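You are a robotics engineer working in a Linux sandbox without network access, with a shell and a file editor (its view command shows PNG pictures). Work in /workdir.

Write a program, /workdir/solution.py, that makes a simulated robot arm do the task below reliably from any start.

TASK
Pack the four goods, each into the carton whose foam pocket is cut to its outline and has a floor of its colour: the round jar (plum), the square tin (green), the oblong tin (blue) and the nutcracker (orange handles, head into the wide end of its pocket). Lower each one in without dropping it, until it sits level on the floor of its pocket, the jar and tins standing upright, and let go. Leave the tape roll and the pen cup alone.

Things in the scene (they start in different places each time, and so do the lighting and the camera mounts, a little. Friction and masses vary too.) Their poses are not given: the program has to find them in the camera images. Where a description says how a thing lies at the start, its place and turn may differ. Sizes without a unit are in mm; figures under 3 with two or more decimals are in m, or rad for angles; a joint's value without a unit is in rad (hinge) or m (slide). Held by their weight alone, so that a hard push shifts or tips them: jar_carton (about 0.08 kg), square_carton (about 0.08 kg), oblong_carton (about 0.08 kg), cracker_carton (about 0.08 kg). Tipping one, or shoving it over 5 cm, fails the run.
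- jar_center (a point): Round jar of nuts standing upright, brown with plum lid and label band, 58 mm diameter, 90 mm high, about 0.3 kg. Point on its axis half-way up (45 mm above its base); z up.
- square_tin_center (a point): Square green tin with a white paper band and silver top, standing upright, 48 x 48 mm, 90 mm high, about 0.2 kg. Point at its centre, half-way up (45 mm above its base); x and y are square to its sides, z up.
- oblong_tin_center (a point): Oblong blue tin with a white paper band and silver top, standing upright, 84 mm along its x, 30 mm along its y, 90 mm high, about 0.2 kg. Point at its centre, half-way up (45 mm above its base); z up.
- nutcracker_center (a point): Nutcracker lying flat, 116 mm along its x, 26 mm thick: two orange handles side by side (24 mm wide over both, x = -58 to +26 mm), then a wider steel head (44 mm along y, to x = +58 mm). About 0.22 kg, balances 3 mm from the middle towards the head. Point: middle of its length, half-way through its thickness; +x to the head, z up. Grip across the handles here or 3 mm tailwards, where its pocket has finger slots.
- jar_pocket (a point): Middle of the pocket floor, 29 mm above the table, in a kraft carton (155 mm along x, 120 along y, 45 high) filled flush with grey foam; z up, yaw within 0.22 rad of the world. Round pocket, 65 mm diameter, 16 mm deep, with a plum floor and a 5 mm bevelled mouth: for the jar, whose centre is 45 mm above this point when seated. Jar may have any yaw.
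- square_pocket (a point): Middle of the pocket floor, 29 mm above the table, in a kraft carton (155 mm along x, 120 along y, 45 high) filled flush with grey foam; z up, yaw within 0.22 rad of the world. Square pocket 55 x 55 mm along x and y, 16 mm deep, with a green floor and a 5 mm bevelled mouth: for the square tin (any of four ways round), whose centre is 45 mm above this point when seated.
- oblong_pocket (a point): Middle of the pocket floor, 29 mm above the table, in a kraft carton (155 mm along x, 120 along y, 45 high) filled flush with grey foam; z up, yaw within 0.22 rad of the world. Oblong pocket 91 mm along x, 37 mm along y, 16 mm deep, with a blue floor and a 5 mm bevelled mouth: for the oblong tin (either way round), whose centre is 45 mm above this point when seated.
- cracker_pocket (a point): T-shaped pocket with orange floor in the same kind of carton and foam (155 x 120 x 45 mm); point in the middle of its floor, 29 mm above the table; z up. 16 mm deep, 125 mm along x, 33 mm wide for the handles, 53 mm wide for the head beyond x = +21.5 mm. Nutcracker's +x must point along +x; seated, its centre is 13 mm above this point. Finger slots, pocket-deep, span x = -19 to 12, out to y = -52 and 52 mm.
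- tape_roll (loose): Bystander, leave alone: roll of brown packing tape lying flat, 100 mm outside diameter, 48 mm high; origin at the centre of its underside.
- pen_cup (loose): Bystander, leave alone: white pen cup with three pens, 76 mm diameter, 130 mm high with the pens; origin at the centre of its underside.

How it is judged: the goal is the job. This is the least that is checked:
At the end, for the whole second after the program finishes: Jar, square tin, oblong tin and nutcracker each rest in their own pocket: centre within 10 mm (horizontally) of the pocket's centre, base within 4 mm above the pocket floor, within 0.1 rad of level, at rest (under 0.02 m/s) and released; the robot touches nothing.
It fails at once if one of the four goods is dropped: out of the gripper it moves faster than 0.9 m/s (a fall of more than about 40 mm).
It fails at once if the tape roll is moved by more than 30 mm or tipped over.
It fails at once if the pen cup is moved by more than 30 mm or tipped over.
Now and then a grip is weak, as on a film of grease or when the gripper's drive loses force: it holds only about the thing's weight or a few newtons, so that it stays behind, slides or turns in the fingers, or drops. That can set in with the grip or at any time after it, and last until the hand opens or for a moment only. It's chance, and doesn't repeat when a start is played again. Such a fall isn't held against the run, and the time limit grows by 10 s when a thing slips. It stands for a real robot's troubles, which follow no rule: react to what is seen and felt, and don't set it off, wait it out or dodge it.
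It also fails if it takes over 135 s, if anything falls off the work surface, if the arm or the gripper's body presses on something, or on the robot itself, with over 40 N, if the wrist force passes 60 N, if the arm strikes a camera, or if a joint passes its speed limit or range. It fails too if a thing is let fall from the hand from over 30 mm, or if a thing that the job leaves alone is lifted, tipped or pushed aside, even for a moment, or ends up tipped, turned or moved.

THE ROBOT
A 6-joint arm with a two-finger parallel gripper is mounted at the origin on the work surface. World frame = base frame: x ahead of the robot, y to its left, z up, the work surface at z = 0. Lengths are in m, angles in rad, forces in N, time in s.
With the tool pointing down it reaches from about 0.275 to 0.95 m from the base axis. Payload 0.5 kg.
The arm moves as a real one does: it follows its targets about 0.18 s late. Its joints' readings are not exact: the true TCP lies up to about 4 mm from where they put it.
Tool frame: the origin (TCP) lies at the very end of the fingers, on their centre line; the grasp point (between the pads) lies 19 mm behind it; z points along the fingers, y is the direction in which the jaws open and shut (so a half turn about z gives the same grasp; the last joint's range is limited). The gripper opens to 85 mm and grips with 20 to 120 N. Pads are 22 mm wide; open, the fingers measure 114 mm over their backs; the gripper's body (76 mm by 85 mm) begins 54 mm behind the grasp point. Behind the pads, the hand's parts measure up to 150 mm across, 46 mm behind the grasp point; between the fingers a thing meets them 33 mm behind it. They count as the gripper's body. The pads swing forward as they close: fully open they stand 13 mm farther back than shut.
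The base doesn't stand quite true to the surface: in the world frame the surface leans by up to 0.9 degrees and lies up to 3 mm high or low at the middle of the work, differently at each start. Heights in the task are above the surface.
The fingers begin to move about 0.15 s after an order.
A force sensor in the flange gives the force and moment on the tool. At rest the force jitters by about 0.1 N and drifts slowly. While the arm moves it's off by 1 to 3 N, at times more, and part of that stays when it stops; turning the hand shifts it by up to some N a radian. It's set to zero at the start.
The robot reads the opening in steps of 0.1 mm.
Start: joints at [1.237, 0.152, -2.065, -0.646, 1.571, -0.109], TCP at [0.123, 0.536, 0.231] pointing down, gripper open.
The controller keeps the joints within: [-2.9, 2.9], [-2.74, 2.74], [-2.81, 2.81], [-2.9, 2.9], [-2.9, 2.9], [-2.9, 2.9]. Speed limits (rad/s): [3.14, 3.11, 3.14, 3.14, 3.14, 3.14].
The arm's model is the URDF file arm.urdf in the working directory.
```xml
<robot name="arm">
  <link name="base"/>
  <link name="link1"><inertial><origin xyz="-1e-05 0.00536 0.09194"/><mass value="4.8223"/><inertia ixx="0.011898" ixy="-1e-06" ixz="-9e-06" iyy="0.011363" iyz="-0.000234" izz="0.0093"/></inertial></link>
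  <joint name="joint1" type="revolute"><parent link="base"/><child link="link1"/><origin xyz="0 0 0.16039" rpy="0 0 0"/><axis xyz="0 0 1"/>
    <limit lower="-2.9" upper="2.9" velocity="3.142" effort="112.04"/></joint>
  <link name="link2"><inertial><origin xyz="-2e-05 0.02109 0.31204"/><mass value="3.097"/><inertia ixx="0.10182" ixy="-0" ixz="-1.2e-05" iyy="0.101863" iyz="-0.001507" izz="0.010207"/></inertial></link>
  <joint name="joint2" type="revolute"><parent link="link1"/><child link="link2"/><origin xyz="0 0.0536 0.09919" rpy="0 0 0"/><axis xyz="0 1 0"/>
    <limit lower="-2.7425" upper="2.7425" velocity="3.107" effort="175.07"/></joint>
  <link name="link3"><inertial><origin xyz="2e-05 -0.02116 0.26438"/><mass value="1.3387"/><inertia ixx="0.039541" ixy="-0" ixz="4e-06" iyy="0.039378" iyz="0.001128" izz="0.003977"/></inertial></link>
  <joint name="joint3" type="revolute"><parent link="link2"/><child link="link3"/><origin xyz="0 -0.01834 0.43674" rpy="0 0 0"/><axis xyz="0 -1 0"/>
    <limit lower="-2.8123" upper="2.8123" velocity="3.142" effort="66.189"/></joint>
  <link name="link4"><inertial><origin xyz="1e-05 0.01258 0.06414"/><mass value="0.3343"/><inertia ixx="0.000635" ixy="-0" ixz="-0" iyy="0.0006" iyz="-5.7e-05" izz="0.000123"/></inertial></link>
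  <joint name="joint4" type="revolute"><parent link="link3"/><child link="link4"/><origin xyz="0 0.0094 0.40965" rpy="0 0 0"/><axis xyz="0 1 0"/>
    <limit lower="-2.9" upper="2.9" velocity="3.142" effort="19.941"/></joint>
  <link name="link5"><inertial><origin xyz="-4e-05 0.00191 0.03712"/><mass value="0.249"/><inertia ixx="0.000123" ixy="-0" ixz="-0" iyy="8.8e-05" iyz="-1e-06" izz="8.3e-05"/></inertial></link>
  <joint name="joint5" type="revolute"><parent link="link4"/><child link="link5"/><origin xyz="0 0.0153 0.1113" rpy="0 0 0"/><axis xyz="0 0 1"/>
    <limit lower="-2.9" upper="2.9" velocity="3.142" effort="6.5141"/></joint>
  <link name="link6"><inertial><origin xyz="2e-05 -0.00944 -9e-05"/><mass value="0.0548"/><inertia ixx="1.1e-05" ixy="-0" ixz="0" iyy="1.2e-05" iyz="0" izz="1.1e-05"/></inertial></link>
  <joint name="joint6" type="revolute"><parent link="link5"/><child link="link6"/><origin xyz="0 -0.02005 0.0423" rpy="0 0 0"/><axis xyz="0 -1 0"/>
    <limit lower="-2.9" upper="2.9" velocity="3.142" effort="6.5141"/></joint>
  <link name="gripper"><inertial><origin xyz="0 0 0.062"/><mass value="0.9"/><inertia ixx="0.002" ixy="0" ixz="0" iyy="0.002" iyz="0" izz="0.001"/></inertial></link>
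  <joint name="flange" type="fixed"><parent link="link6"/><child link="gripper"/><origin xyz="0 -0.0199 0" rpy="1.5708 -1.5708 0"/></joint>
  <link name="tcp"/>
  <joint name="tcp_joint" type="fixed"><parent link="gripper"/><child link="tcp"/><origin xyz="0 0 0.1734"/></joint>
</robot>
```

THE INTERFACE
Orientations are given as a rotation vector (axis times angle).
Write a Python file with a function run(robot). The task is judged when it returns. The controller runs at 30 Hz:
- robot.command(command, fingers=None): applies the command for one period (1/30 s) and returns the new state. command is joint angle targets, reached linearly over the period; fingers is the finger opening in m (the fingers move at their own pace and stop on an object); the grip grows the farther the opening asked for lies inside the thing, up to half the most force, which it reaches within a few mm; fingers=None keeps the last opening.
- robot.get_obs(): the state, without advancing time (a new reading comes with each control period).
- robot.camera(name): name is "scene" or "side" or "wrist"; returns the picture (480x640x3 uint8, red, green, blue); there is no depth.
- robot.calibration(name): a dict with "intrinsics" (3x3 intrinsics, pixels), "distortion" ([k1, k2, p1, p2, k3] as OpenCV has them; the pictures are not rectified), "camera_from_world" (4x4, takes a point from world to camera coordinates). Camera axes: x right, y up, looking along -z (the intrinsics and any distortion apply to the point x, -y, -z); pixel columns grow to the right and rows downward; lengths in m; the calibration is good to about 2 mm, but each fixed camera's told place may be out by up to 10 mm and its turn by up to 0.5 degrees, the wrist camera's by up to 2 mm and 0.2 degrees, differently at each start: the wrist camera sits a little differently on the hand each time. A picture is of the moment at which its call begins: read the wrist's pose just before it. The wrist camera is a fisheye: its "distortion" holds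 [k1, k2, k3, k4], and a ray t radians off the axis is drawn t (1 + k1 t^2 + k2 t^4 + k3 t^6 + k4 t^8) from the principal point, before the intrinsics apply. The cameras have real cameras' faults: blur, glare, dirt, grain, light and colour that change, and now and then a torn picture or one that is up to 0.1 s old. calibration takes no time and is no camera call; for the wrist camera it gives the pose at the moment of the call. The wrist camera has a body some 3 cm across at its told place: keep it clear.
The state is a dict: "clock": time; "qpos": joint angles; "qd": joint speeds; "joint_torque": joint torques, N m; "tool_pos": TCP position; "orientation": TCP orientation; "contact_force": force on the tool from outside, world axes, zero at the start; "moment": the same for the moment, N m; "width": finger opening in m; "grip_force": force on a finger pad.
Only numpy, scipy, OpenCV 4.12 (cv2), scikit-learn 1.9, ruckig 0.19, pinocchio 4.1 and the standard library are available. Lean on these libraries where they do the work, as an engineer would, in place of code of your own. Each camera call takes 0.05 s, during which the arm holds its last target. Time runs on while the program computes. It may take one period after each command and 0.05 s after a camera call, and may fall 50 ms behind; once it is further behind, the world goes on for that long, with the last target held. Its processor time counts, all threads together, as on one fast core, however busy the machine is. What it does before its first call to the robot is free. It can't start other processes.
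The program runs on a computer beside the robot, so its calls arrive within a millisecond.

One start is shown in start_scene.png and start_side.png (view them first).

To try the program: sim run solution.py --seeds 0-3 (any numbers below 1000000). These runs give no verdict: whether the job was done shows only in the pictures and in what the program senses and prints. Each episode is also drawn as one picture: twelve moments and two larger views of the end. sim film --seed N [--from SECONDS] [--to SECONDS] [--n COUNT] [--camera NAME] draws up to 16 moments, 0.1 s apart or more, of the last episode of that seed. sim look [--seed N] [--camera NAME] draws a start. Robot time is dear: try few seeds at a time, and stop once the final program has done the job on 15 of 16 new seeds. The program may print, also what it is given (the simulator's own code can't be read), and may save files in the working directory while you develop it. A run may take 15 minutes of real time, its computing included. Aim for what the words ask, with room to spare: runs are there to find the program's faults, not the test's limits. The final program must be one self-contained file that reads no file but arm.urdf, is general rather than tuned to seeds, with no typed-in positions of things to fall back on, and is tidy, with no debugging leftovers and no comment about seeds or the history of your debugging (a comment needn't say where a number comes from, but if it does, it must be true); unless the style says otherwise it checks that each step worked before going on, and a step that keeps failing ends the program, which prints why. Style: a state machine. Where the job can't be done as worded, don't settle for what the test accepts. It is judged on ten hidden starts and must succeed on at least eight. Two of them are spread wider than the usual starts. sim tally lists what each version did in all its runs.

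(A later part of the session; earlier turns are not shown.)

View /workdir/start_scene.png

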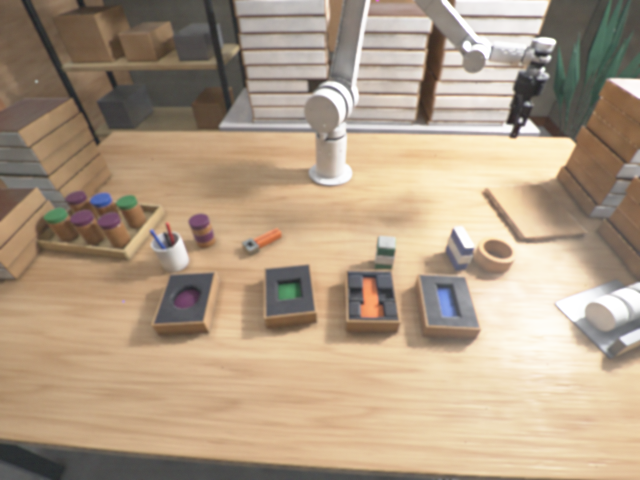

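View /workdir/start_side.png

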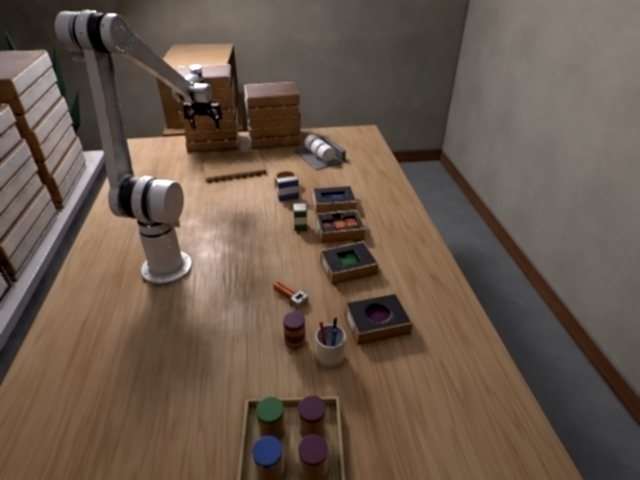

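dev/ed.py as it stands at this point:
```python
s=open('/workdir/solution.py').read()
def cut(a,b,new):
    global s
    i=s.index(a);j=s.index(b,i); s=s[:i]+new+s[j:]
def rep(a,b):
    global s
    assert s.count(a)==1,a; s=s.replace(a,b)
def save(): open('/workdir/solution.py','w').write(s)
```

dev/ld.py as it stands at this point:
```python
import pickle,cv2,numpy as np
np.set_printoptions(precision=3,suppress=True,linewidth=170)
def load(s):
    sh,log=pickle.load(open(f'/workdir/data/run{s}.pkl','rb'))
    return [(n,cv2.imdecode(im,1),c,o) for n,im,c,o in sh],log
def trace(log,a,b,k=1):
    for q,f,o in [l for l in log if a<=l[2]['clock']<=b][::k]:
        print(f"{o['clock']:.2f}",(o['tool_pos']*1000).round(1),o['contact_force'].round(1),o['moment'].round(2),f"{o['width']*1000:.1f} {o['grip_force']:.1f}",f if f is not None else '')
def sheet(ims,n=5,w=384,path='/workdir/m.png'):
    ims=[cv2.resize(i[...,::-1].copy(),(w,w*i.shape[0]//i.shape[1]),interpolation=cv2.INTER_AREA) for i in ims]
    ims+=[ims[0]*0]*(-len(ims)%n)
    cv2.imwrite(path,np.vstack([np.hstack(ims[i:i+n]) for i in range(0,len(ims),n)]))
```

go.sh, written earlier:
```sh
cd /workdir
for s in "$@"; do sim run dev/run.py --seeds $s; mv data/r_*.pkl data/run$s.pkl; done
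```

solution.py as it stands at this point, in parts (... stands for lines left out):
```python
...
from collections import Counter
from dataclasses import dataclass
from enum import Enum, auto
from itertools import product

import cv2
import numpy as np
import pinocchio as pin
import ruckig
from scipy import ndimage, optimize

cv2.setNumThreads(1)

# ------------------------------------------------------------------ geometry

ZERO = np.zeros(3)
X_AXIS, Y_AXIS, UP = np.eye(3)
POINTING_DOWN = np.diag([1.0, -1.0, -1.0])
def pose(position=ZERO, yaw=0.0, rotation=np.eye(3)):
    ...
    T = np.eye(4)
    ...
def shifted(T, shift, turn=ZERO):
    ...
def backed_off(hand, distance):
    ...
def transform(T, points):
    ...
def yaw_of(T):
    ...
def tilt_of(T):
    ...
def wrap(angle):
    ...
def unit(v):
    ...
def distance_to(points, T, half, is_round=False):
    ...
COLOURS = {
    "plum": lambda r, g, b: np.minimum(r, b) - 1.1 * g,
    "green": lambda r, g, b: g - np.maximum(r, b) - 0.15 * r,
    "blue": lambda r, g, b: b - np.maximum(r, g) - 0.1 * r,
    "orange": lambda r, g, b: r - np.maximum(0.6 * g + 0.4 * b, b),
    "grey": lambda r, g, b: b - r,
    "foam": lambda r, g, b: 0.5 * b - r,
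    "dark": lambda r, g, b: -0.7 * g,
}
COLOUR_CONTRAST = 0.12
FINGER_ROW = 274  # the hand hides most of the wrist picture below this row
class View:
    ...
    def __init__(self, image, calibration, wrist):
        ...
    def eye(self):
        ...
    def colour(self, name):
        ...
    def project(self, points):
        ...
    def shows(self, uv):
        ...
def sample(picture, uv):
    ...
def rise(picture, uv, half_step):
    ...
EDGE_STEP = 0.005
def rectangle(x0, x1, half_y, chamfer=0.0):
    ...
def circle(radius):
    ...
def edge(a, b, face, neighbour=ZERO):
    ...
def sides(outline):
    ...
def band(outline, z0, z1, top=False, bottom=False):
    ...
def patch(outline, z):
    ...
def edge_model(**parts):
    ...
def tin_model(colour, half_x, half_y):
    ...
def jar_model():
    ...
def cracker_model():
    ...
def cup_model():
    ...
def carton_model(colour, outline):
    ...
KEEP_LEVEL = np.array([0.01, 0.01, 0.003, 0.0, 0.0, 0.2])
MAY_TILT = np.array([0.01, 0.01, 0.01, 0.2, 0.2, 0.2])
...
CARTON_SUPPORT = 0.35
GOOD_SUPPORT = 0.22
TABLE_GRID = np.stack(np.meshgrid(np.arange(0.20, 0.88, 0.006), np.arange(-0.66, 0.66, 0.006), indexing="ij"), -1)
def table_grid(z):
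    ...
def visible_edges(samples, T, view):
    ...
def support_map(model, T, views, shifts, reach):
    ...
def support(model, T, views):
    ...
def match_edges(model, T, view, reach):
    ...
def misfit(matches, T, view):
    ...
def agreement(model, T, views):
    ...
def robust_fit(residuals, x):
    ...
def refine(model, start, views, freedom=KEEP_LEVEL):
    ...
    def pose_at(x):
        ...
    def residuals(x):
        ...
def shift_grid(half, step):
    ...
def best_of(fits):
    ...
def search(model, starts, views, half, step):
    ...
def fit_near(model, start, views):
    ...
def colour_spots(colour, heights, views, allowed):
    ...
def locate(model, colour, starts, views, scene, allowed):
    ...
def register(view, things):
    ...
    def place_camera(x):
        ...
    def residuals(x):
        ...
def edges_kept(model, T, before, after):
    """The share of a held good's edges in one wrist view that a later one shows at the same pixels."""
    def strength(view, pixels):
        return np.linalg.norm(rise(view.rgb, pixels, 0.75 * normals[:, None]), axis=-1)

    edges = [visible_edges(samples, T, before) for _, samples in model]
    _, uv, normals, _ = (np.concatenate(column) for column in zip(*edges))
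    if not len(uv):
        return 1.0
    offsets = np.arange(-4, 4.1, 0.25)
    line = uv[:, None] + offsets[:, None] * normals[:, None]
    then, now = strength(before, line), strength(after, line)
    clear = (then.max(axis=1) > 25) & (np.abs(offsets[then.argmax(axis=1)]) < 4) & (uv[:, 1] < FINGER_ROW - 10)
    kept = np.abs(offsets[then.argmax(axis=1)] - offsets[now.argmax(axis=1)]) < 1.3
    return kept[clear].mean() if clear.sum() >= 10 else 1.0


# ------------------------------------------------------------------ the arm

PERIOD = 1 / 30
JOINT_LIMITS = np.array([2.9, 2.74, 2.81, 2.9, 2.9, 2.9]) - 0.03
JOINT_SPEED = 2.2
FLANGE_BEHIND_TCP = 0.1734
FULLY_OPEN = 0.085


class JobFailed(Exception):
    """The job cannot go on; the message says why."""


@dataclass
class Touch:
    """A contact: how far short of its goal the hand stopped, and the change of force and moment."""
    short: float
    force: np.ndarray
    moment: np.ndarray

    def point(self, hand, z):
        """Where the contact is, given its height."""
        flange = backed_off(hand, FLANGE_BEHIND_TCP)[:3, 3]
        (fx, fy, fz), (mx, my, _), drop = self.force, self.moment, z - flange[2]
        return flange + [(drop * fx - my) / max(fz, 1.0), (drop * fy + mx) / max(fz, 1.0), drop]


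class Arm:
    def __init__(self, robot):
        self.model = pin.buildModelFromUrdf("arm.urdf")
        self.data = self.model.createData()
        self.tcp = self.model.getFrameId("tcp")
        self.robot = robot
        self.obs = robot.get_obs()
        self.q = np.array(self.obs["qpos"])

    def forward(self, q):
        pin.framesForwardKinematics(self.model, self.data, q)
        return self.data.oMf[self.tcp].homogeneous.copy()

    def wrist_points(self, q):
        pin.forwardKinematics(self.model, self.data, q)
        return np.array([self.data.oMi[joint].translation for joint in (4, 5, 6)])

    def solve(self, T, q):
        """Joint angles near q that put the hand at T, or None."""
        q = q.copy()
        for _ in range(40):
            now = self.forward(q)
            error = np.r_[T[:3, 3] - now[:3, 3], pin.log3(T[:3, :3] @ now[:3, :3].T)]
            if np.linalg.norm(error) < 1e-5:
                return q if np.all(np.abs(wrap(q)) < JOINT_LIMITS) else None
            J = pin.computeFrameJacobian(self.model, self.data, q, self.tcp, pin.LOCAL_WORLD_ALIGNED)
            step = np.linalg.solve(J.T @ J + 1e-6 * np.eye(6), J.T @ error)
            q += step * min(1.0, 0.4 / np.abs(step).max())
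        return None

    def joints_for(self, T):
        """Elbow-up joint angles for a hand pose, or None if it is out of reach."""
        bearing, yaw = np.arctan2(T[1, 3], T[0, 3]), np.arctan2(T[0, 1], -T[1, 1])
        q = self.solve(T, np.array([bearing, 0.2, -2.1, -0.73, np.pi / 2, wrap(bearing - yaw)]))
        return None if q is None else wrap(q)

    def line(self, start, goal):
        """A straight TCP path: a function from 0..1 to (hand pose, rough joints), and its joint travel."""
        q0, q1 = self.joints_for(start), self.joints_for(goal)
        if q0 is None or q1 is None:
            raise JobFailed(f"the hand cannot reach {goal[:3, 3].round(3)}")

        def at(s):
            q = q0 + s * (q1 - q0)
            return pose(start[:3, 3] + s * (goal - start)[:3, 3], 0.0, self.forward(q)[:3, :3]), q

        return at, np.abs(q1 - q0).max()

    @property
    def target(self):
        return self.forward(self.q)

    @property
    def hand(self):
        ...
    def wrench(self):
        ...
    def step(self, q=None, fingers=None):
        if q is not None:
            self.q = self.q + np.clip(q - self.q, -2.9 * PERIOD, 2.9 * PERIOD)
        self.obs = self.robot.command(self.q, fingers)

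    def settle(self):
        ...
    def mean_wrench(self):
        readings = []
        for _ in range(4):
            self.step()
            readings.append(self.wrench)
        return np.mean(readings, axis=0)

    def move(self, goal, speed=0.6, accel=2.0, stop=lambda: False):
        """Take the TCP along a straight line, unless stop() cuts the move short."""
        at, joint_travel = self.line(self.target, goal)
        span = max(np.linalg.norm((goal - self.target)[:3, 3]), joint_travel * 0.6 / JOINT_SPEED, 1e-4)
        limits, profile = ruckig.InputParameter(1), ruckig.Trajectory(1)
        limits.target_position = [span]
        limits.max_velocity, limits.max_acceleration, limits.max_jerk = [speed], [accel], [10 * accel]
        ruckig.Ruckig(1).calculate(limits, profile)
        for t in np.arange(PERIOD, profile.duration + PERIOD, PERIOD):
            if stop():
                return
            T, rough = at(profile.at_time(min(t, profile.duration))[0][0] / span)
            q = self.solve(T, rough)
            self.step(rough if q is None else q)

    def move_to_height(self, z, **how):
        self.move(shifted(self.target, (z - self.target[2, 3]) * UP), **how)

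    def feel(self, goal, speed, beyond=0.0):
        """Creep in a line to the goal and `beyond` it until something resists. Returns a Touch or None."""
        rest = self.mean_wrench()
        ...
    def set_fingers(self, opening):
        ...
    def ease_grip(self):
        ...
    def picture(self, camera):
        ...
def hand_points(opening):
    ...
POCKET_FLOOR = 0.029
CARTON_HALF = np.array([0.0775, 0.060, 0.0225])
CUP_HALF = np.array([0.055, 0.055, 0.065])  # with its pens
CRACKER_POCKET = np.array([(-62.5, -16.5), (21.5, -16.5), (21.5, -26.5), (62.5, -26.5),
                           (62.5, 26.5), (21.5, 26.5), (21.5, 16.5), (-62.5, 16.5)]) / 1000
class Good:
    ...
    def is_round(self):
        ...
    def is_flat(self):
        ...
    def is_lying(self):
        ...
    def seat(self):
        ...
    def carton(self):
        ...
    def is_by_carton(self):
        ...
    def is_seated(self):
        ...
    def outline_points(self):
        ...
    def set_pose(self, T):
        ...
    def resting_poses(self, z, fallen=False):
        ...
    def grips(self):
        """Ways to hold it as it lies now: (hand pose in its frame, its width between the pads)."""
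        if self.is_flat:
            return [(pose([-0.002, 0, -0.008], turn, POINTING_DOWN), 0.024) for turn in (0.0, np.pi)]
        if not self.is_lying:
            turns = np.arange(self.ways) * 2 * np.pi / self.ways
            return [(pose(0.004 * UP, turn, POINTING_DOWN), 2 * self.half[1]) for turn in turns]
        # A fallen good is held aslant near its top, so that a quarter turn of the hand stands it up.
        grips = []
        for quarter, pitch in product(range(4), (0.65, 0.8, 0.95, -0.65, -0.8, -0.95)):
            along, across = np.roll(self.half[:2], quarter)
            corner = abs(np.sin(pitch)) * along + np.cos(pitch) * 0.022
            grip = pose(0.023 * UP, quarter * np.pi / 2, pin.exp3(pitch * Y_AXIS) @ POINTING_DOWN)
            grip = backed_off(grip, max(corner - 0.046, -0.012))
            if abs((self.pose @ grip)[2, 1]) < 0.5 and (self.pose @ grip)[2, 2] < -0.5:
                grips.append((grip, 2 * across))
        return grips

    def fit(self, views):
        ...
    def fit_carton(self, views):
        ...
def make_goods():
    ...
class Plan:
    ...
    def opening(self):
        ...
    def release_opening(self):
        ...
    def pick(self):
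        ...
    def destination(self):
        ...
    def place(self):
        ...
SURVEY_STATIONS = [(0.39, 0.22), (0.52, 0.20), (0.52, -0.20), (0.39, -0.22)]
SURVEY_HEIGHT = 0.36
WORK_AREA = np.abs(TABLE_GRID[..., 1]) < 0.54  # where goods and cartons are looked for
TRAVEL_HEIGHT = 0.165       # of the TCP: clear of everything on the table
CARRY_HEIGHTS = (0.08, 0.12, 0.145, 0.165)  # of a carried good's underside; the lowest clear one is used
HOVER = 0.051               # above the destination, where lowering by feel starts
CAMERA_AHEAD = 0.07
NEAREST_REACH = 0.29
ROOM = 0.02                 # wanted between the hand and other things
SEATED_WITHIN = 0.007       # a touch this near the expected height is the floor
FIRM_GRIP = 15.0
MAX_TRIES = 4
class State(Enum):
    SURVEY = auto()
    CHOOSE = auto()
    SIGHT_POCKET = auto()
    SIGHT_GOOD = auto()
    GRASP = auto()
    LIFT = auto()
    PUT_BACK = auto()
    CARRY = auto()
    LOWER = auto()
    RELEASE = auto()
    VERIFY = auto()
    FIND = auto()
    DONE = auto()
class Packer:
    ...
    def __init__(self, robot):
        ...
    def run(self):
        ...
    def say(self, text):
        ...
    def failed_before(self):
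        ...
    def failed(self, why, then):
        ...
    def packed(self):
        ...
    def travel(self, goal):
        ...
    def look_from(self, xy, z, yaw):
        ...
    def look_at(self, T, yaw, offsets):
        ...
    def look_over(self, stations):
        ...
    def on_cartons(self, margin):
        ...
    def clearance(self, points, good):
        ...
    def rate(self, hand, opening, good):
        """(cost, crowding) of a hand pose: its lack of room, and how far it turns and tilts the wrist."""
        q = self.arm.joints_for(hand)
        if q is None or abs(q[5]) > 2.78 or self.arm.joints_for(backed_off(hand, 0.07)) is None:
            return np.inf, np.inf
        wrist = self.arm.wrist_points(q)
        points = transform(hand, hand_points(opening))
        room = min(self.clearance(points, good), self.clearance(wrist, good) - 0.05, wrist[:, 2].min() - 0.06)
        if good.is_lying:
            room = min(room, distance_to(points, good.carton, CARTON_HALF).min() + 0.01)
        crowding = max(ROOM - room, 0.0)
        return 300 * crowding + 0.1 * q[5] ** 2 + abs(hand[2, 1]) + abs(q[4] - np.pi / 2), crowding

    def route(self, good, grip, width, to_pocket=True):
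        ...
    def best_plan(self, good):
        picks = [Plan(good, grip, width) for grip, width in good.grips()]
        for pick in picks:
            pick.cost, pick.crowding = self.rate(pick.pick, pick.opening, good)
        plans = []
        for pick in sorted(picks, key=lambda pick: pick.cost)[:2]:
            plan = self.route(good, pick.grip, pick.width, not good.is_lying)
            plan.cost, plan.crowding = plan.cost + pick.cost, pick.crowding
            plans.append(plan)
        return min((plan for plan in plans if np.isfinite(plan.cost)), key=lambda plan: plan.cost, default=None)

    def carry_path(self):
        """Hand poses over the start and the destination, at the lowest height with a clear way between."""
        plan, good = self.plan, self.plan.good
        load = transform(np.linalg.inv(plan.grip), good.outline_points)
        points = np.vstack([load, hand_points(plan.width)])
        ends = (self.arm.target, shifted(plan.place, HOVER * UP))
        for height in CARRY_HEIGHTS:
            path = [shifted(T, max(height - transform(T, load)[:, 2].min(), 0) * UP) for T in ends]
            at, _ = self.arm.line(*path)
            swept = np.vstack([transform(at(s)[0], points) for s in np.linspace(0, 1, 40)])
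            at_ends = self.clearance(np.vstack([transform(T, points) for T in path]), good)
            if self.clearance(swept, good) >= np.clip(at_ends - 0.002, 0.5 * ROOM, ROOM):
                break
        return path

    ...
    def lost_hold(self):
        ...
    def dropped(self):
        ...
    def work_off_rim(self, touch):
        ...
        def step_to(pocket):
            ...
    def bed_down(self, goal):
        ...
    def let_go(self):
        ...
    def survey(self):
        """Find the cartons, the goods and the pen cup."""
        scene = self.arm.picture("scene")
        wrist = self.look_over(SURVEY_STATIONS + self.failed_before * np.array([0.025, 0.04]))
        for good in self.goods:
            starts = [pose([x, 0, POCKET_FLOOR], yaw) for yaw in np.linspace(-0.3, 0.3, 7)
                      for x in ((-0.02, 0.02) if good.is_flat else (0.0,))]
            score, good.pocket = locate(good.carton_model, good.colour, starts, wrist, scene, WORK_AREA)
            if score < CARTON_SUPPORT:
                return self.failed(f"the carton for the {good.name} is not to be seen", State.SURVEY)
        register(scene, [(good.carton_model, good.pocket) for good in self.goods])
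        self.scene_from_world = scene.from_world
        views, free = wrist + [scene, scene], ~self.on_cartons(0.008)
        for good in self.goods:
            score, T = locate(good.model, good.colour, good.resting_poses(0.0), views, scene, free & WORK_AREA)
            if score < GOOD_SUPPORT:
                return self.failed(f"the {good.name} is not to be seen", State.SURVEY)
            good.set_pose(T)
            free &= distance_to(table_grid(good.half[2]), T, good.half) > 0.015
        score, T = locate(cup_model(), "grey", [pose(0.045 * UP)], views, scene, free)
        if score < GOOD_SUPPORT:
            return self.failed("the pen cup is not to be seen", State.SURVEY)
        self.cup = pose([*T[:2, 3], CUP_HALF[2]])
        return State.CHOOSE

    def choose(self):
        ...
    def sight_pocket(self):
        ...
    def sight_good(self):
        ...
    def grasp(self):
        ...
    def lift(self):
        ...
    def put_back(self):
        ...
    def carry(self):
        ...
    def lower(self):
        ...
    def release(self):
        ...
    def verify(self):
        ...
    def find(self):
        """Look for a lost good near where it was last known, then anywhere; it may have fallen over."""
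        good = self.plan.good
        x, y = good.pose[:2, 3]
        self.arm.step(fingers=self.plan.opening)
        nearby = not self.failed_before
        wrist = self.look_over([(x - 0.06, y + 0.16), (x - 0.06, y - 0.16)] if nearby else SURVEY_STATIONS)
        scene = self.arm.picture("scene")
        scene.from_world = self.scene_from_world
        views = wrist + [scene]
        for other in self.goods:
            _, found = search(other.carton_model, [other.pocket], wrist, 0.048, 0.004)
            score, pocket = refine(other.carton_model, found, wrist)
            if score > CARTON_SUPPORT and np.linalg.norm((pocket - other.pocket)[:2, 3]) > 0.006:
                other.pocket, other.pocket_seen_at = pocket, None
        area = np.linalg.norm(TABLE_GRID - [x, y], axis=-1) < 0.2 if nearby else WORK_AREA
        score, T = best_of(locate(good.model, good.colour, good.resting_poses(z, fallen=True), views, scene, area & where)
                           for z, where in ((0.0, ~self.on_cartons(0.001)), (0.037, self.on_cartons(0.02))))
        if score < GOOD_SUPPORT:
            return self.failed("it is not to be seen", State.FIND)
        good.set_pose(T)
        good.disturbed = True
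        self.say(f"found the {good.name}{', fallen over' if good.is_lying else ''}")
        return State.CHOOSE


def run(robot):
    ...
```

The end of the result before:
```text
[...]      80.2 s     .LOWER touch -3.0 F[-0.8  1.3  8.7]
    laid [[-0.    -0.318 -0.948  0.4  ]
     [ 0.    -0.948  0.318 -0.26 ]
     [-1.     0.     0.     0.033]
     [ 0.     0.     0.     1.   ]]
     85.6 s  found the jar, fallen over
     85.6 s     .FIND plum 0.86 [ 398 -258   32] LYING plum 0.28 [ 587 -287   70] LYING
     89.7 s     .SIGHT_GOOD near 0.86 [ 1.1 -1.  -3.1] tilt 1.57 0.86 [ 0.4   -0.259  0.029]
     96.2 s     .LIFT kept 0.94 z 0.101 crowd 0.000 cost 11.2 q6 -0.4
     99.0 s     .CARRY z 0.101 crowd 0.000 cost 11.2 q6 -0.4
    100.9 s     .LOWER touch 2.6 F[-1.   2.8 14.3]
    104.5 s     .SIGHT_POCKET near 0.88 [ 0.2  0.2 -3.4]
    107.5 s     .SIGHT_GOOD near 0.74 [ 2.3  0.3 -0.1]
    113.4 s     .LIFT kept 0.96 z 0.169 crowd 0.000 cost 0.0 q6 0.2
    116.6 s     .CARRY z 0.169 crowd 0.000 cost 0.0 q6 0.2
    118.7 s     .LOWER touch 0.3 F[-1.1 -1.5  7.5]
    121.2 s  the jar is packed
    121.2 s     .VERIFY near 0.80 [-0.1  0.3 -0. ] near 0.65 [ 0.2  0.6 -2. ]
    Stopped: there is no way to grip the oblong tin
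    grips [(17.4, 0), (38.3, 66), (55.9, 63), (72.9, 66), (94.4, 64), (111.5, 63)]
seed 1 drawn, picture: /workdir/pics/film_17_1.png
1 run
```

```bash
cd /workdir/dev; python - <<'E'
from ed import *
cut("    def line(self","    @property\n    def target",'''    def line(self, start, goal):
        """Joint angles along the straight TCP path between two poses, as a function of 0..1."""
        q0, q1 = self.joints_for(start), self.joints_for(goal)
        if q0 is None or q1 is None:
            raise JobFailed(f"the hand cannot reach {goal[:3, 3].round(3)}")
        knots, path = np.linspace(0, 1, 13), []
        for s in knots:
            rough = q0 + s * (q1 - q0)
            q = self.solve(pose(start[:3, 3] + s * (goal - start)[:3, 3], 0.0, self.forward(rough)[:3, :3]), rough)
            path.append(rough if q is None else q)
        return interpolate.PchipInterpolator(knots, path)

''')
cut("        at, joint_travel = self.line","    def move_to_height",'''        path = self.line(self.target, goal)
        joint_travel = np.abs(path(np.linspace(0, 1, 25), 1)).max()
        span = max(np.linalg.norm((goal - self.target)[:3, 3]), joint_travel * TOP_SPEED / JOINT_SPEED, 1e-4)
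        limits, profile = ruckig.InputParameter(1), ruckig.Trajectory(1)
        limits.target_position = [span]
        limits.max_velocity, limits.max_acceleration, limits.max_jerk = [speed], [accel], [10 * accel]
        ruckig.Ruckig(1).calculate(limits, profile)
        for t in np.arange(PERIOD, profile.duration + PERIOD, PERIOD):
            if stop():
                return
            self.step(path(profile.at_time(min(t, profile.duration))[0][0] / span))

''')
rep("def move(self, goal, speed=0.6,","def move(self, goal, speed=TOP_SPEED,")
rep("JOINT_SPEED = 2.2\n","JOINT_SPEED = 2.2\nTOP_SPEED = 0.6\n")
rep("np.clip(q - self.q, -2.9 * PERIOD, 2.9 * PERIOD)","np.clip(q - self.q, -2.6 * PERIOD, 2.6 * PERIOD)")
rep("from scipy import ndimage","from scipy import interpolate, ndimage")
rep('''            at, _ = self.arm.line(*path)
            swept = np.vstack([transform(at(s)[0], points) for s in np.linspace(0, 1, 40)])
''','''            joints = self.arm.line(*path)(np.linspace(0, 1, 40))
            swept = np.vstack([transform(self.arm.forward(q), points) for q in joints])
''')
save()
E
cat > pusher.py <<'E'

_sp=Packer.sight_pocket; _pushed=set()
def sight_pocket(self):
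    g=self.plan.good
    if self.plan.to_pocket and g not in _pushed and g.name=='oblong tin':
        _pushed.add(g); arm=self.arm
        d=g.pose[:3,1]*np.sign(-g.pose[0,1]); yaw=yaw_of(g.pose)
        H=pose([*(g.pose[:2,3]-0.045*d[:2]),.165],wrap(2*yaw)/2,POINTING_DOWN)
        arm.step(fingers=0.0); self.travel(H); arm.move_to_height(.078,speed=.2)
        arm.move(shifted(arm.target,.055*d),speed=.04); arm.settle()
        return State.FIND
    return _sp(self)
Packer.sight_pocket=sight_pocket
E
cd ..; (cat solution.py dev/layer.py dev/pusher.py; echo 'LAY=["oblong tin"];SPOT={"oblong tin":(.40,-.10)}'; cat dev/rec.py) > dev/run.py; bash dev/go.sh 1
```

```text
seed 1: ran (58.3 s, 7.62 s of it while the program computed)
  peaks (forces smoothed over 0.04 s; joint_speed as a share of its limit): {'wrist_N': 16.72, 'joint_speed': 0.63}
  printed:
      5.8 s     .SURVEY green 0.92 [686 -91  28] plum 0.84 [652 275  30] blue 0.90 [648 108  28] orange 0.95 [ 601 -299   29] green 0.76 [341 347  53] plum 0.84 [ 351 -300   49] blue 0.73 [410 -98  50] orange 0.74 [417 164  17] grey 0.89 [ 443 -442   47]
     13.4 s     .SIGHT_GOOD near 0.88 [ 3.7 -2.1 -4.6]
     19.5 s     .LIFT kept 1.00 z 0.148 crowd 0.000 cost 1.0 q6 1.5
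     22.3 s     .CARRY z 0.148 crowd 0.000 cost 1.0 q6 1.5
     24.5 s     .LOWER touch -1.6 F[ 2.3 -0.2 10.8]
    laid [[-0.    -0.318  0.948  0.4  ]
     [-0.    -0.948 -0.318 -0.1  ]
     [ 1.    -0.     0.     0.047]
     [ 0.     0.     0.     1.   ]]
     29.2 s  found the oblong tin, fallen over
     29.2 s     .FIND blue 0.89 [398 -97  44] LYING blue 0.52 [ 575 -287   34] LYING
     33.7 s     .SIGHT_GOOD near 0.82 [ 1.6 -0.7 -3.1] tilt 1.57 0.82 [ 0.399 -0.098  0.041]
     40.1 s     .LIFT kept 1.00 z 0.122 crowd 0.000 cost 10.7 q6 -0.0
     43.7 s     .CARRY z 0.122 crowd 0.000 cost 10.7 q6 -0.0
     45.8 s     .LOWER touch 1.0 F[-1.6  1.8 10.4]
     54.9 s  found the oblong tin, fallen over
     54.9 s     .FIND blue 0.92 [ 356 -131   22] LYING blue 0.40 [ 570 -295   48] LYING
    Stopped: there is no way to grip the oblong tin
    grips [(17.5, 63), (38.1, 59)]
seed 1 drawn, picture: /workdir/pics/film_18_1.png
1 run
```

```bash
cd /workdir; cat > dev/t6.py <<'E'
import sys; sys.path.insert(0,'/workdir')
from solution import *
np.set_printoptions(precision=2,suppress=True)
class R:
    def get_obs(s): return dict(qpos=[1.237, 0.152, -2.065, -0.646, 1.571, -0.109],clock=0)
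P=Packer(R()); P.cup=pose([.443,-.442,.065])
for g,p,k in zip(P.goods,[(341,347,45),(351,-300,45),(410,-98,45),(417,164,13)],[(686,-91),(652,275),(648,108),(601,-299)]):
    g.pose=pose(np.array(p)/1000); g.pocket=pose([k[0]/1000,k[1]/1000,.029]); g.home=g.pose[:3,3].copy()
g=P.goods[2]
for xy in ((.356,-.131),(.45,0)):
  for yaw in np.arange(12)*np.pi/6:
    g.pose=pose([*xy,.015],yaw,pin.exp3(np.pi/2*X_AXIS))
    b=P.best_plan(g)
    print(g.pose[:3,2],np.array([P.rate(g.pose@G,.085,g)[0] for G,w in g.grips()]),b and (round(b.cost,1),P.arm.joints_for(b.pick)))
E
python dev/t6.py
```

```text
[ 0. -1.  0.] [11.84  5.63  1.03 11.16  6.53  6.47] (np.float64(11.1), array([-0.79,  0.49, -2.4 , -0.85,  1.99, -2.46]))
[ 0.5  -0.87  0.  ] [ inf  inf  inf 0.79 0.26 0.23] (np.float64(10.9), array([-0.67,  0.54, -2.16, -0.4 ,  1.83,  0.27]))
[ 0.87 -0.5   0.  ] [ inf  inf  inf 0.01 0.01 0.01] (np.float64(10.7), array([-0.52,  0.57, -2.08, -0.31,  1.58,  0.01]))
[ 1. -0.  0.] [ inf  inf  inf 0.28 0.25 0.22] (np.float64(10.9), array([-0.36,  0.57, -2.11, -0.37,  1.32, -0.26]))
[0.87 0.5  0.  ] [1.26 1.15 1.03 0.57 0.52 0.46] (np.float64(11.2), array([-0.22,  0.55, -2.23, -0.59,  1.08, -0.58]))
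[0.5  0.87 0.  ] [1.3  1.14 0.98 0.88 0.8  0.71] (np.float64(11.5), array([-0.11,  0.59, -2.44, -1.09,  0.88, -1.03]))
[0. 1. 0.] [1.16 0.98 0.81 1.18 1.05 0.92] (np.float64(10.9), array([-0.14,  0.83, -2.62, -1.98,  0.96,  1.39]))
[-0.5   0.87  0.  ] [inf inf inf inf inf inf] None
[-0.87  0.5   0.  ] [19.64   inf   inf   inf   inf   inf] (np.float64(29.7), array([-0.5 ,  1.6 , -2.51,  2.82,  1.55,  0.01]))
[-1.  0.  0.] [inf inf inf inf inf inf] None
[-0.87 -0.5   0.  ] [inf inf inf inf inf inf] None
[-0.5  -0.87  0.  ] [3.76 2.67 0.98 3.32 2.33 0.71] (np.float64(11.1), array([-0.88,  0.58, -2.59, -1.35,  2.15, -2.  ]))
[ 0. -1.  0.] [1.3  1.15 0.99 0.84 0.76 0.67] (np.float64(11.4), array([-0.47,  0.59, -2.33, -0.93,  2.24,  0.95]))
[ 0.5  -0.87  0.  ] [1.24 1.14 1.03 0.53 0.48 0.42] (np.float64(11.2), array([-0.37,  0.6 , -2.09, -0.47,  2.02,  0.52]))
[ 0.87 -0.5   0.  ] [ inf  inf  inf 5.57 5.14 1.82] (np.float64(12.6), array([-0.23,  0.59, -2.03, -0.46,  1.74,  0.24]))
[ 1. -0.  0.] [ inf  inf  inf 0.93 0.07 0.06] (np.float64(10.8), array([-0.1 ,  0.66, -1.88, -0.2 ,  1.5 , -0.07]))
[0.87 0.5  0.  ] [ inf 1.1  1.02 3.38 3.35 0.3 ] (np.float64(11.1), array([ 0.02,  0.6 , -2.04, -0.51,  1.29, -0.42]))
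[0.5  0.87 0.  ] [1.76 1.16 1.02 1.16 0.63 0.55] (np.float64(11.3), array([ 0.15,  0.62, -2.12, -0.62,  1.  , -0.73]))
[0. 1. 0.] [1.27 1.1  0.93 7.01 3.85 0.79] (np.float64(11.0), array([ 0.17,  0.66, -2.37, -1.33,  0.96,  1.78]))
[-0.5   0.87  0.  ] [1.01 0.86 0.7  7.27 4.07 0.98] (np.float64(10.8), array([ 0.16,  0.87, -2.49, -2.04,  1.  ,  1.13]))
[-0.87  0.5   0.  ] [ inf 5.49 0.33  inf 6.19 1.03] (np.float64(10.4), array([ 0.03,  1.08, -2.53, -2.59,  1.26,  0.47]))
[-1.  0.  0.] [ inf  inf 0.12  inf  inf  inf] (np.float64(10.2), array([-0.19,  1.16, -2.56, -2.75,  1.68, -0.16]))
[-0.87 -0.5   0.  ] [ 9.71  0.68  0.54 10.2   1.16  1.02] (np.float64(10.6), array([-0.39,  1.04, -2.58, -2.45,  2.05, -0.81]))
[-0.5  -0.87  0.  ] [1.19 1.02 0.84 1.14 1.02 0.89] (np.float64(10.9), array([-0.46,  0.76, -2.53, -1.76,  2.19, -1.49]))
```

```bash
cd /workdir/dev; python - <<'E'
from ed import *
rep('''        for quarter, pitch in product(range(4), (0.65, 0.8, 0.95, -0.65, -0.8, -0.95)):
''','''        for quarter, pitch in product(range(4), np.outer((1, -1), (0.6, 0.8, 1.0, 1.2, 1.35)).ravel()):
''')
rep('''        room = min(self.clearance(points, good), self.clearance(wrist, good) - 0.05, wrist[:, 2].min() - 0.06)
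''','''        body = points[(points - hand[:3, 3]) @ hand[:3, 2] < -0.05]
        room = min(self.clearance(points, good), body[:, 2].min() - 0.03,
                   self.clearance(wrist, good) - 0.05, wrist[:, 2].min() - 0.06)
''')
rep("return 300 * crowding + 0.1 * q[5] ** 2 + abs(hand[2, 1]) + abs(q[4] - np.pi / 2), crowding","return 300 * crowding + 0.1 * q[5] ** 2 + abs(hand[2, 1]) + abs(q[4] - np.pi / 2) + 2 * (1 + hand[2, 2]), crowding")
rep("pick.cost)[:2]","pick.cost)[:3]")
cut("        score, T = best_of(locate(good.model","        if score < GOOD_SUPPORT:\n            return self.failed(\"it is not to be seen\"",'''        on_table, on_carton = (locate(good.model, good.colour, good.resting_poses(z, fallen=True), views, scene, area & where)
                               for z, where in ((0.0, ~self.on_cartons(0.001)), (0.037, self.on_cartons(0.02))))
        # Foam and pocket floors can look a little like a good, so a find on a carton has to be clearly better.
        score, T = best_of([on_table, (on_carton[0] - 0.1, on_carton[1])])
''')
save()
E
python t6.py 2>&1 | tail -1; cd ..; python dev/t6.py | sed 's/\[ *[0-9inf][^]]*inf[^]]*\]//' | cut -c1-200| grep -v '^ ' | tail -24;  (cat solution.py; echo '
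_b=Packer.best_plan
Packer.best_plan=lambda s,g: _b(s,g) if g.name=="oblong tin" else None'; cat dev/pusher.py dev/rec.py) > dev/run.py; bash dev/go.sh 1
```

```text
ValueError: The file arm.urdf does not contain a valid URDF model.
[ 0. -1.  0.] [14.95  7.03  3.11  0.95  0.72 14.27  7.09  6.77  6.39  0.6 ] (np.float64(15.6), array([-0.66,  0.51, -2.54, -1.34,  1.75,  0.9 ]))
[ 0.5  -0.87  0.  ]  (np.float64(13.1), array([-0.62,  0.47, -2.4 , -0.96,  1.72,  0.4 ]))
[ 0.87 -0.5   0.  ]  (np.float64(12.9), array([-0.51,  0.48, -2.35, -0.88,  1.57,  0.01]))
[ 1. -0.  0.]  (np.float64(13.1), array([-0.41,  0.48, -2.36, -0.93,  1.43, -0.38]))
[0.87 0.5  0.  ] [11.74  7.03  3.11  0.95  0.73 14.27  6.4   2.56  0.48  0.3 ] (np.float64(13.3), array([-0.32,  0.5 , -2.43, -1.11,  1.3 , -0.81]))
[0.5  0.87 0.  ] [11.8   7.02  3.04  0.83  0.58 14.58  6.68  2.79  0.66  0.46] (np.float64(13.4), array([-0.27,  0.57, -2.54, -1.44,  1.21, -1.3 ]))
[0. 1. 0.] [11.66  6.86  2.87  0.66  0.4  14.9   6.93  3.    0.84  0.63] (np.float64(15.6), array([-0.34,  0.66, -2.64, -1.8 ,  1.36, -1.92]))
[-0.5   0.87  0.  ]  (np.float64(15.8), array([-0.4 ,  0.77, -2.69, -2.07,  1.44, -2.51]))
[-0.87  0.5   0.  ]  (np.float64(34.7), array([-0.5 ,  1.63, -2.48,  2.78,  1.55,  0.01]))
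[-1.  0.  0.]  None
[-0.87 -0.5   0.  ]  (np.float64(15.6), array([-0.68,  0.68, -2.69, -1.88,  1.78,  1.94]))
[-0.5  -0.87  0.  ] [11.8   7.02  3.04  0.83  0.57 14.57  6.68  2.8   0.67  0.46] (np.float64(13.4), array([-0.77,  0.57, -2.62, -1.53,  1.93,  1.31]))
[ 0. -1.  0.] [11.8   7.03  3.06  0.86  0.61 14.54  6.64  2.76  0.63  0.43] (np.float64(13.4), array([-0.34,  0.57, -2.4 , -1.28,  1.92,  1.21]))
[ 0.5  -0.87  0.  ] [11.72  7.02  3.11  0.97  0.76 14.22  6.36  2.52  0.44  0.27] (np.float64(13.2), array([-0.28,  0.54, -2.28, -0.98,  1.82,  0.73]))
[ 0.87 -0.5   0.  ]  (np.float64(13.0), array([-0.2 ,  0.55, -2.19, -0.81,  1.69,  0.3 ]))
[ 1. -0.  0.]  (np.float64(13.0), array([-0.11,  0.55, -2.16, -0.78,  1.53, -0.1 ]))
[0.87 0.5  0.  ] [  inf  6.98  3.12  1.01  0.83 14.07  6.23  2.41  0.35  0.2 ] (np.float64(13.1), array([-0.02,  0.56, -2.2 , -0.86,  1.38, -0.52]))
[0.5  0.87 0.  ] [11.78  7.04  3.1   0.92  0.68 14.39  6.51  2.65  0.54  0.35] (np.float64(13.3), array([ 0.05,  0.57, -2.29, -1.08,  1.26, -0.97]))
[0. 1. 0.] [11.78  6.98  2.99  0.78  0.52 14.72  6.79  2.88  0.73  0.51] (np.float64(13.5), array([ 0.08,  0.62, -2.4 , -1.42,  1.2 , -1.49]))
[-0.5   0.87  0.  ] [11.51  6.74  2.77  0.58  0.35 15.    7.    3.05  0.89  0.68] (np.float64(15.7), array([-0.  ,  0.66, -2.49, -1.7 ,  1.38, -2.11]))
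[-0.87  0.5   0.  ]  (np.float64(15.9), array([-0.07,  0.72, -2.54, -1.89,  1.47, -2.7 ]))
[-1.  0.  0.]  (np.float64(13.2), array([-0.19,  1.11, -2.57, -2.67,  1.67, -0.16]))
[-0.87 -0.5   0.  ]  (np.float64(15.8), array([-0.24,  0.7 , -2.55, -1.84,  1.72,  2.39]))
[-0.5  -0.87  0.  ] [11.7   6.9   2.91  0.69  0.44 14.86  6.9   2.97  0.81  0.59] (np.float64(15.6), array([-0.28,  0.63, -2.5 , -1.61,  1.79,  1.82]))
seed 1: ran (18.84 s, 3.74 s of it while the program computed)
  peaks (forces smoothed over 0.04 s; joint_speed as a share of its limit): {'wrist_N': 4.12, 'joint_speed': 0.66}
  printed:
      5.8 s     .SURVEY green 0.92 [686 -91  28] plum 0.84 [652 275  30] blue 0.90 [648 108  28] orange 0.95 [ 601 -299   29] green 0.76 [341 347  53] plum 0.84 [ 351 -300   49] blue 0.73 [410 -98  50] orange 0.74 [417 164  17] grey 0.89 [ 443 -442   47]
     15.9 s  found the oblong tin, fallen over
     15.9 s     .FIND blue 0.92 [ 348 -103   21] LYING blue 0.49 [ 574 -287   34] LYING
    Stopped: there is no way to grip the oblong tin
    grips []
seed 1 drawn, picture: /workdir/pics/film_19_1.png
1 run
```

```bash
cd /workdir; sed -i 's/np.sign(-g.pose\[0,1\])/np.sign(g.pose[0,1])/' dev/pusher.py; (cat solution.py; echo '
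_b=Packer.best_plan
Packer.best_plan=lambda s,g: _b(s,g) if g.name=="oblong tin" else None'; cat dev/pusher.py dev/rec.py) > dev/run.py; bash dev/go.sh 1
```

```text
seed 1: ran (19.58 s, 4.45 s of it while the program computed)
  peaks (forces smoothed over 0.04 s; joint_speed as a share of its limit): {'wrist_N': 2.98, 'joint_speed': 0.65}
  printed:
      5.8 s     .SURVEY green 0.92 [686 -91  28] plum 0.84 [652 275  30] blue 0.90 [648 108  28] orange 0.95 [ 601 -299   29] green 0.76 [341 347  53] plum 0.84 [ 351 -300   49] blue 0.73 [410 -98  50] orange 0.74 [417 164  17] grey 0.89 [ 443 -442   47]
     16.7 s  found the oblong tin, fallen over
     16.7 s     .FIND blue 0.60 [ 442 -100   48] LYING blue 0.49 [ 574 -287   34] LYING
    Stopped: there is no way to grip the oblong tin
    grips [(11.8, 0)]
seed 1 drawn, picture: /workdir/pics/film_20_1.png
1 run
```

View /workdir/pics/film_20_1.png

```bash
cd /workdir/dev; python - <<'E'
from ld import *
sh,log=load(1); sheet([s[1] for s in sh[-3:]],3,640)
E
```

View /workdir/m.png

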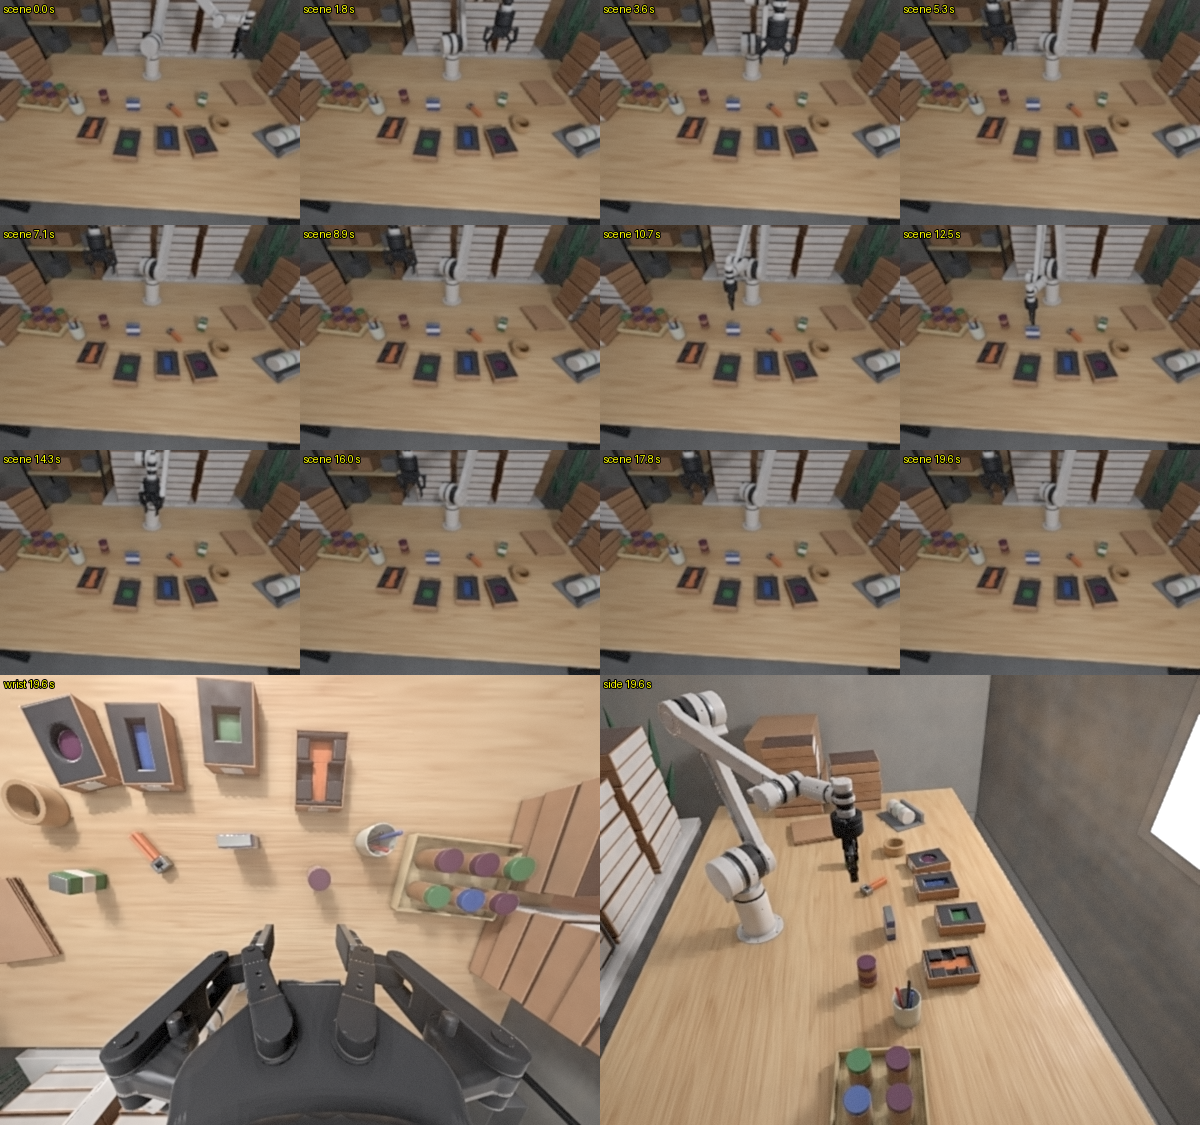

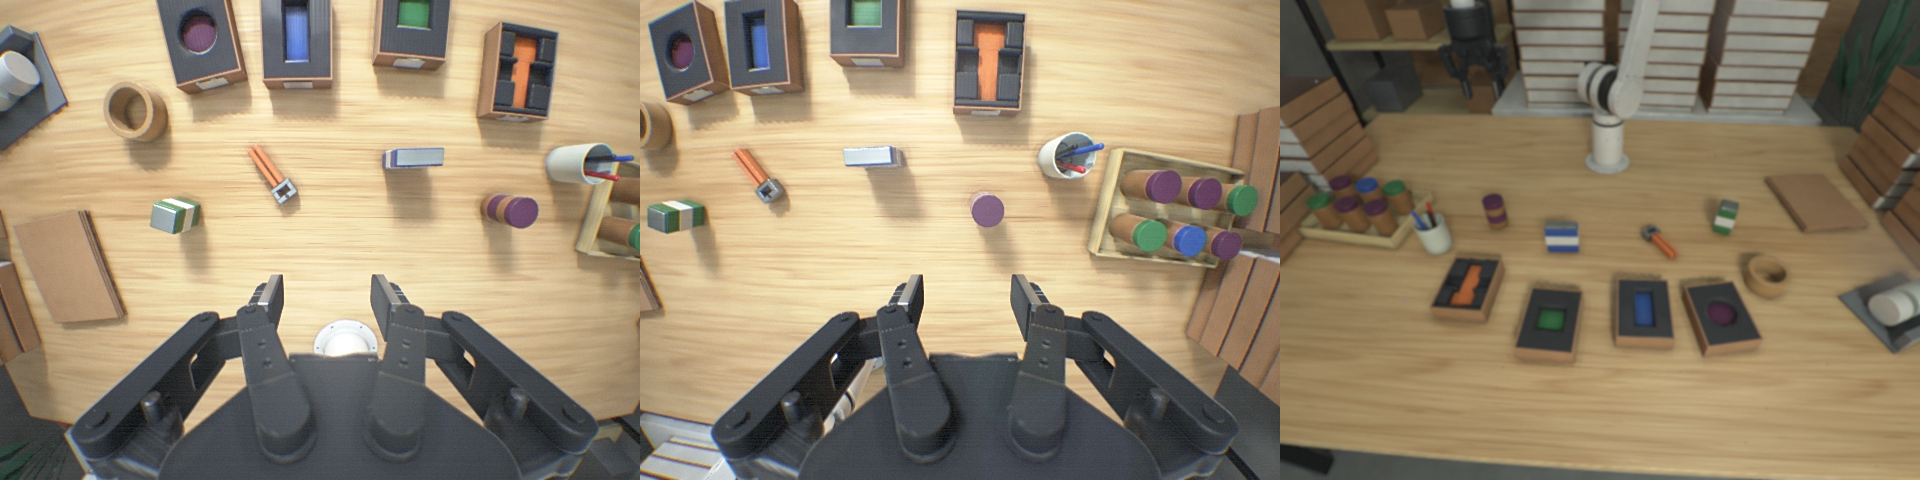

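```bash
cd /workdir; cp data/run1.pkl data/run1001.pkl; cat > dev/t7.py <<'E'
import sys; sys.path.insert(0,'/workdir')
from ld import *
from solution import *
sh,_=load(1001); V=[View(x[1],x[2],x[0]=='wrist') for x in sh]
goods=make_goods()
Ps=[refine(g.carton_model,search(g.carton_model,[pose(np.array(p)/1000,y) for y in np.arange(-.3,.31,.1)],V[1:5],.008,.004)[1],V[1:5])[1] for g,p in zip(goods,[(686,-91,28),(652,275,30),(648,108,28),(601,-299,29)])]
register(V[0],[(g.carton_model,P) for g,P in zip(goods,Ps)]); V[-1].from_world=V[0].from_world
views=V[-3:]; g=goods[2]
S=g.resting_poses(0,True)
for name,st in (('up',S[:14]),('flat',S[14:42]),('narrow',S[42:])):
    s,T=search(g.model,[shifted(T,[.445,-.1,0]) for T in st],views,.028,.004); r,T=refine(g.model,T,views)
    print(name,round(s,2),round(r,2),round(agreement(g.model,T,views),2),T[:3,3],T[:3,2],[round(support(g.model,T,[v]),2) for v in views])
print(colour_spots('blue',[.027,.063],views,np.linalg.norm(TABLE_GRID-[.41,-.1],axis=-1)<.12))
E
PYTHONPATH=dev python dev/t7.py
```

```text
Traceback (most recent call last):
  File "/workdir/dev/t7.py", line 2, in <module>
    from ld import *
  File "/workdir/dev/ld.py", line 1, in <module>
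    import pickle,cv2,numpy as np
ModuleNotFoundError: No module named 'cv2'
```

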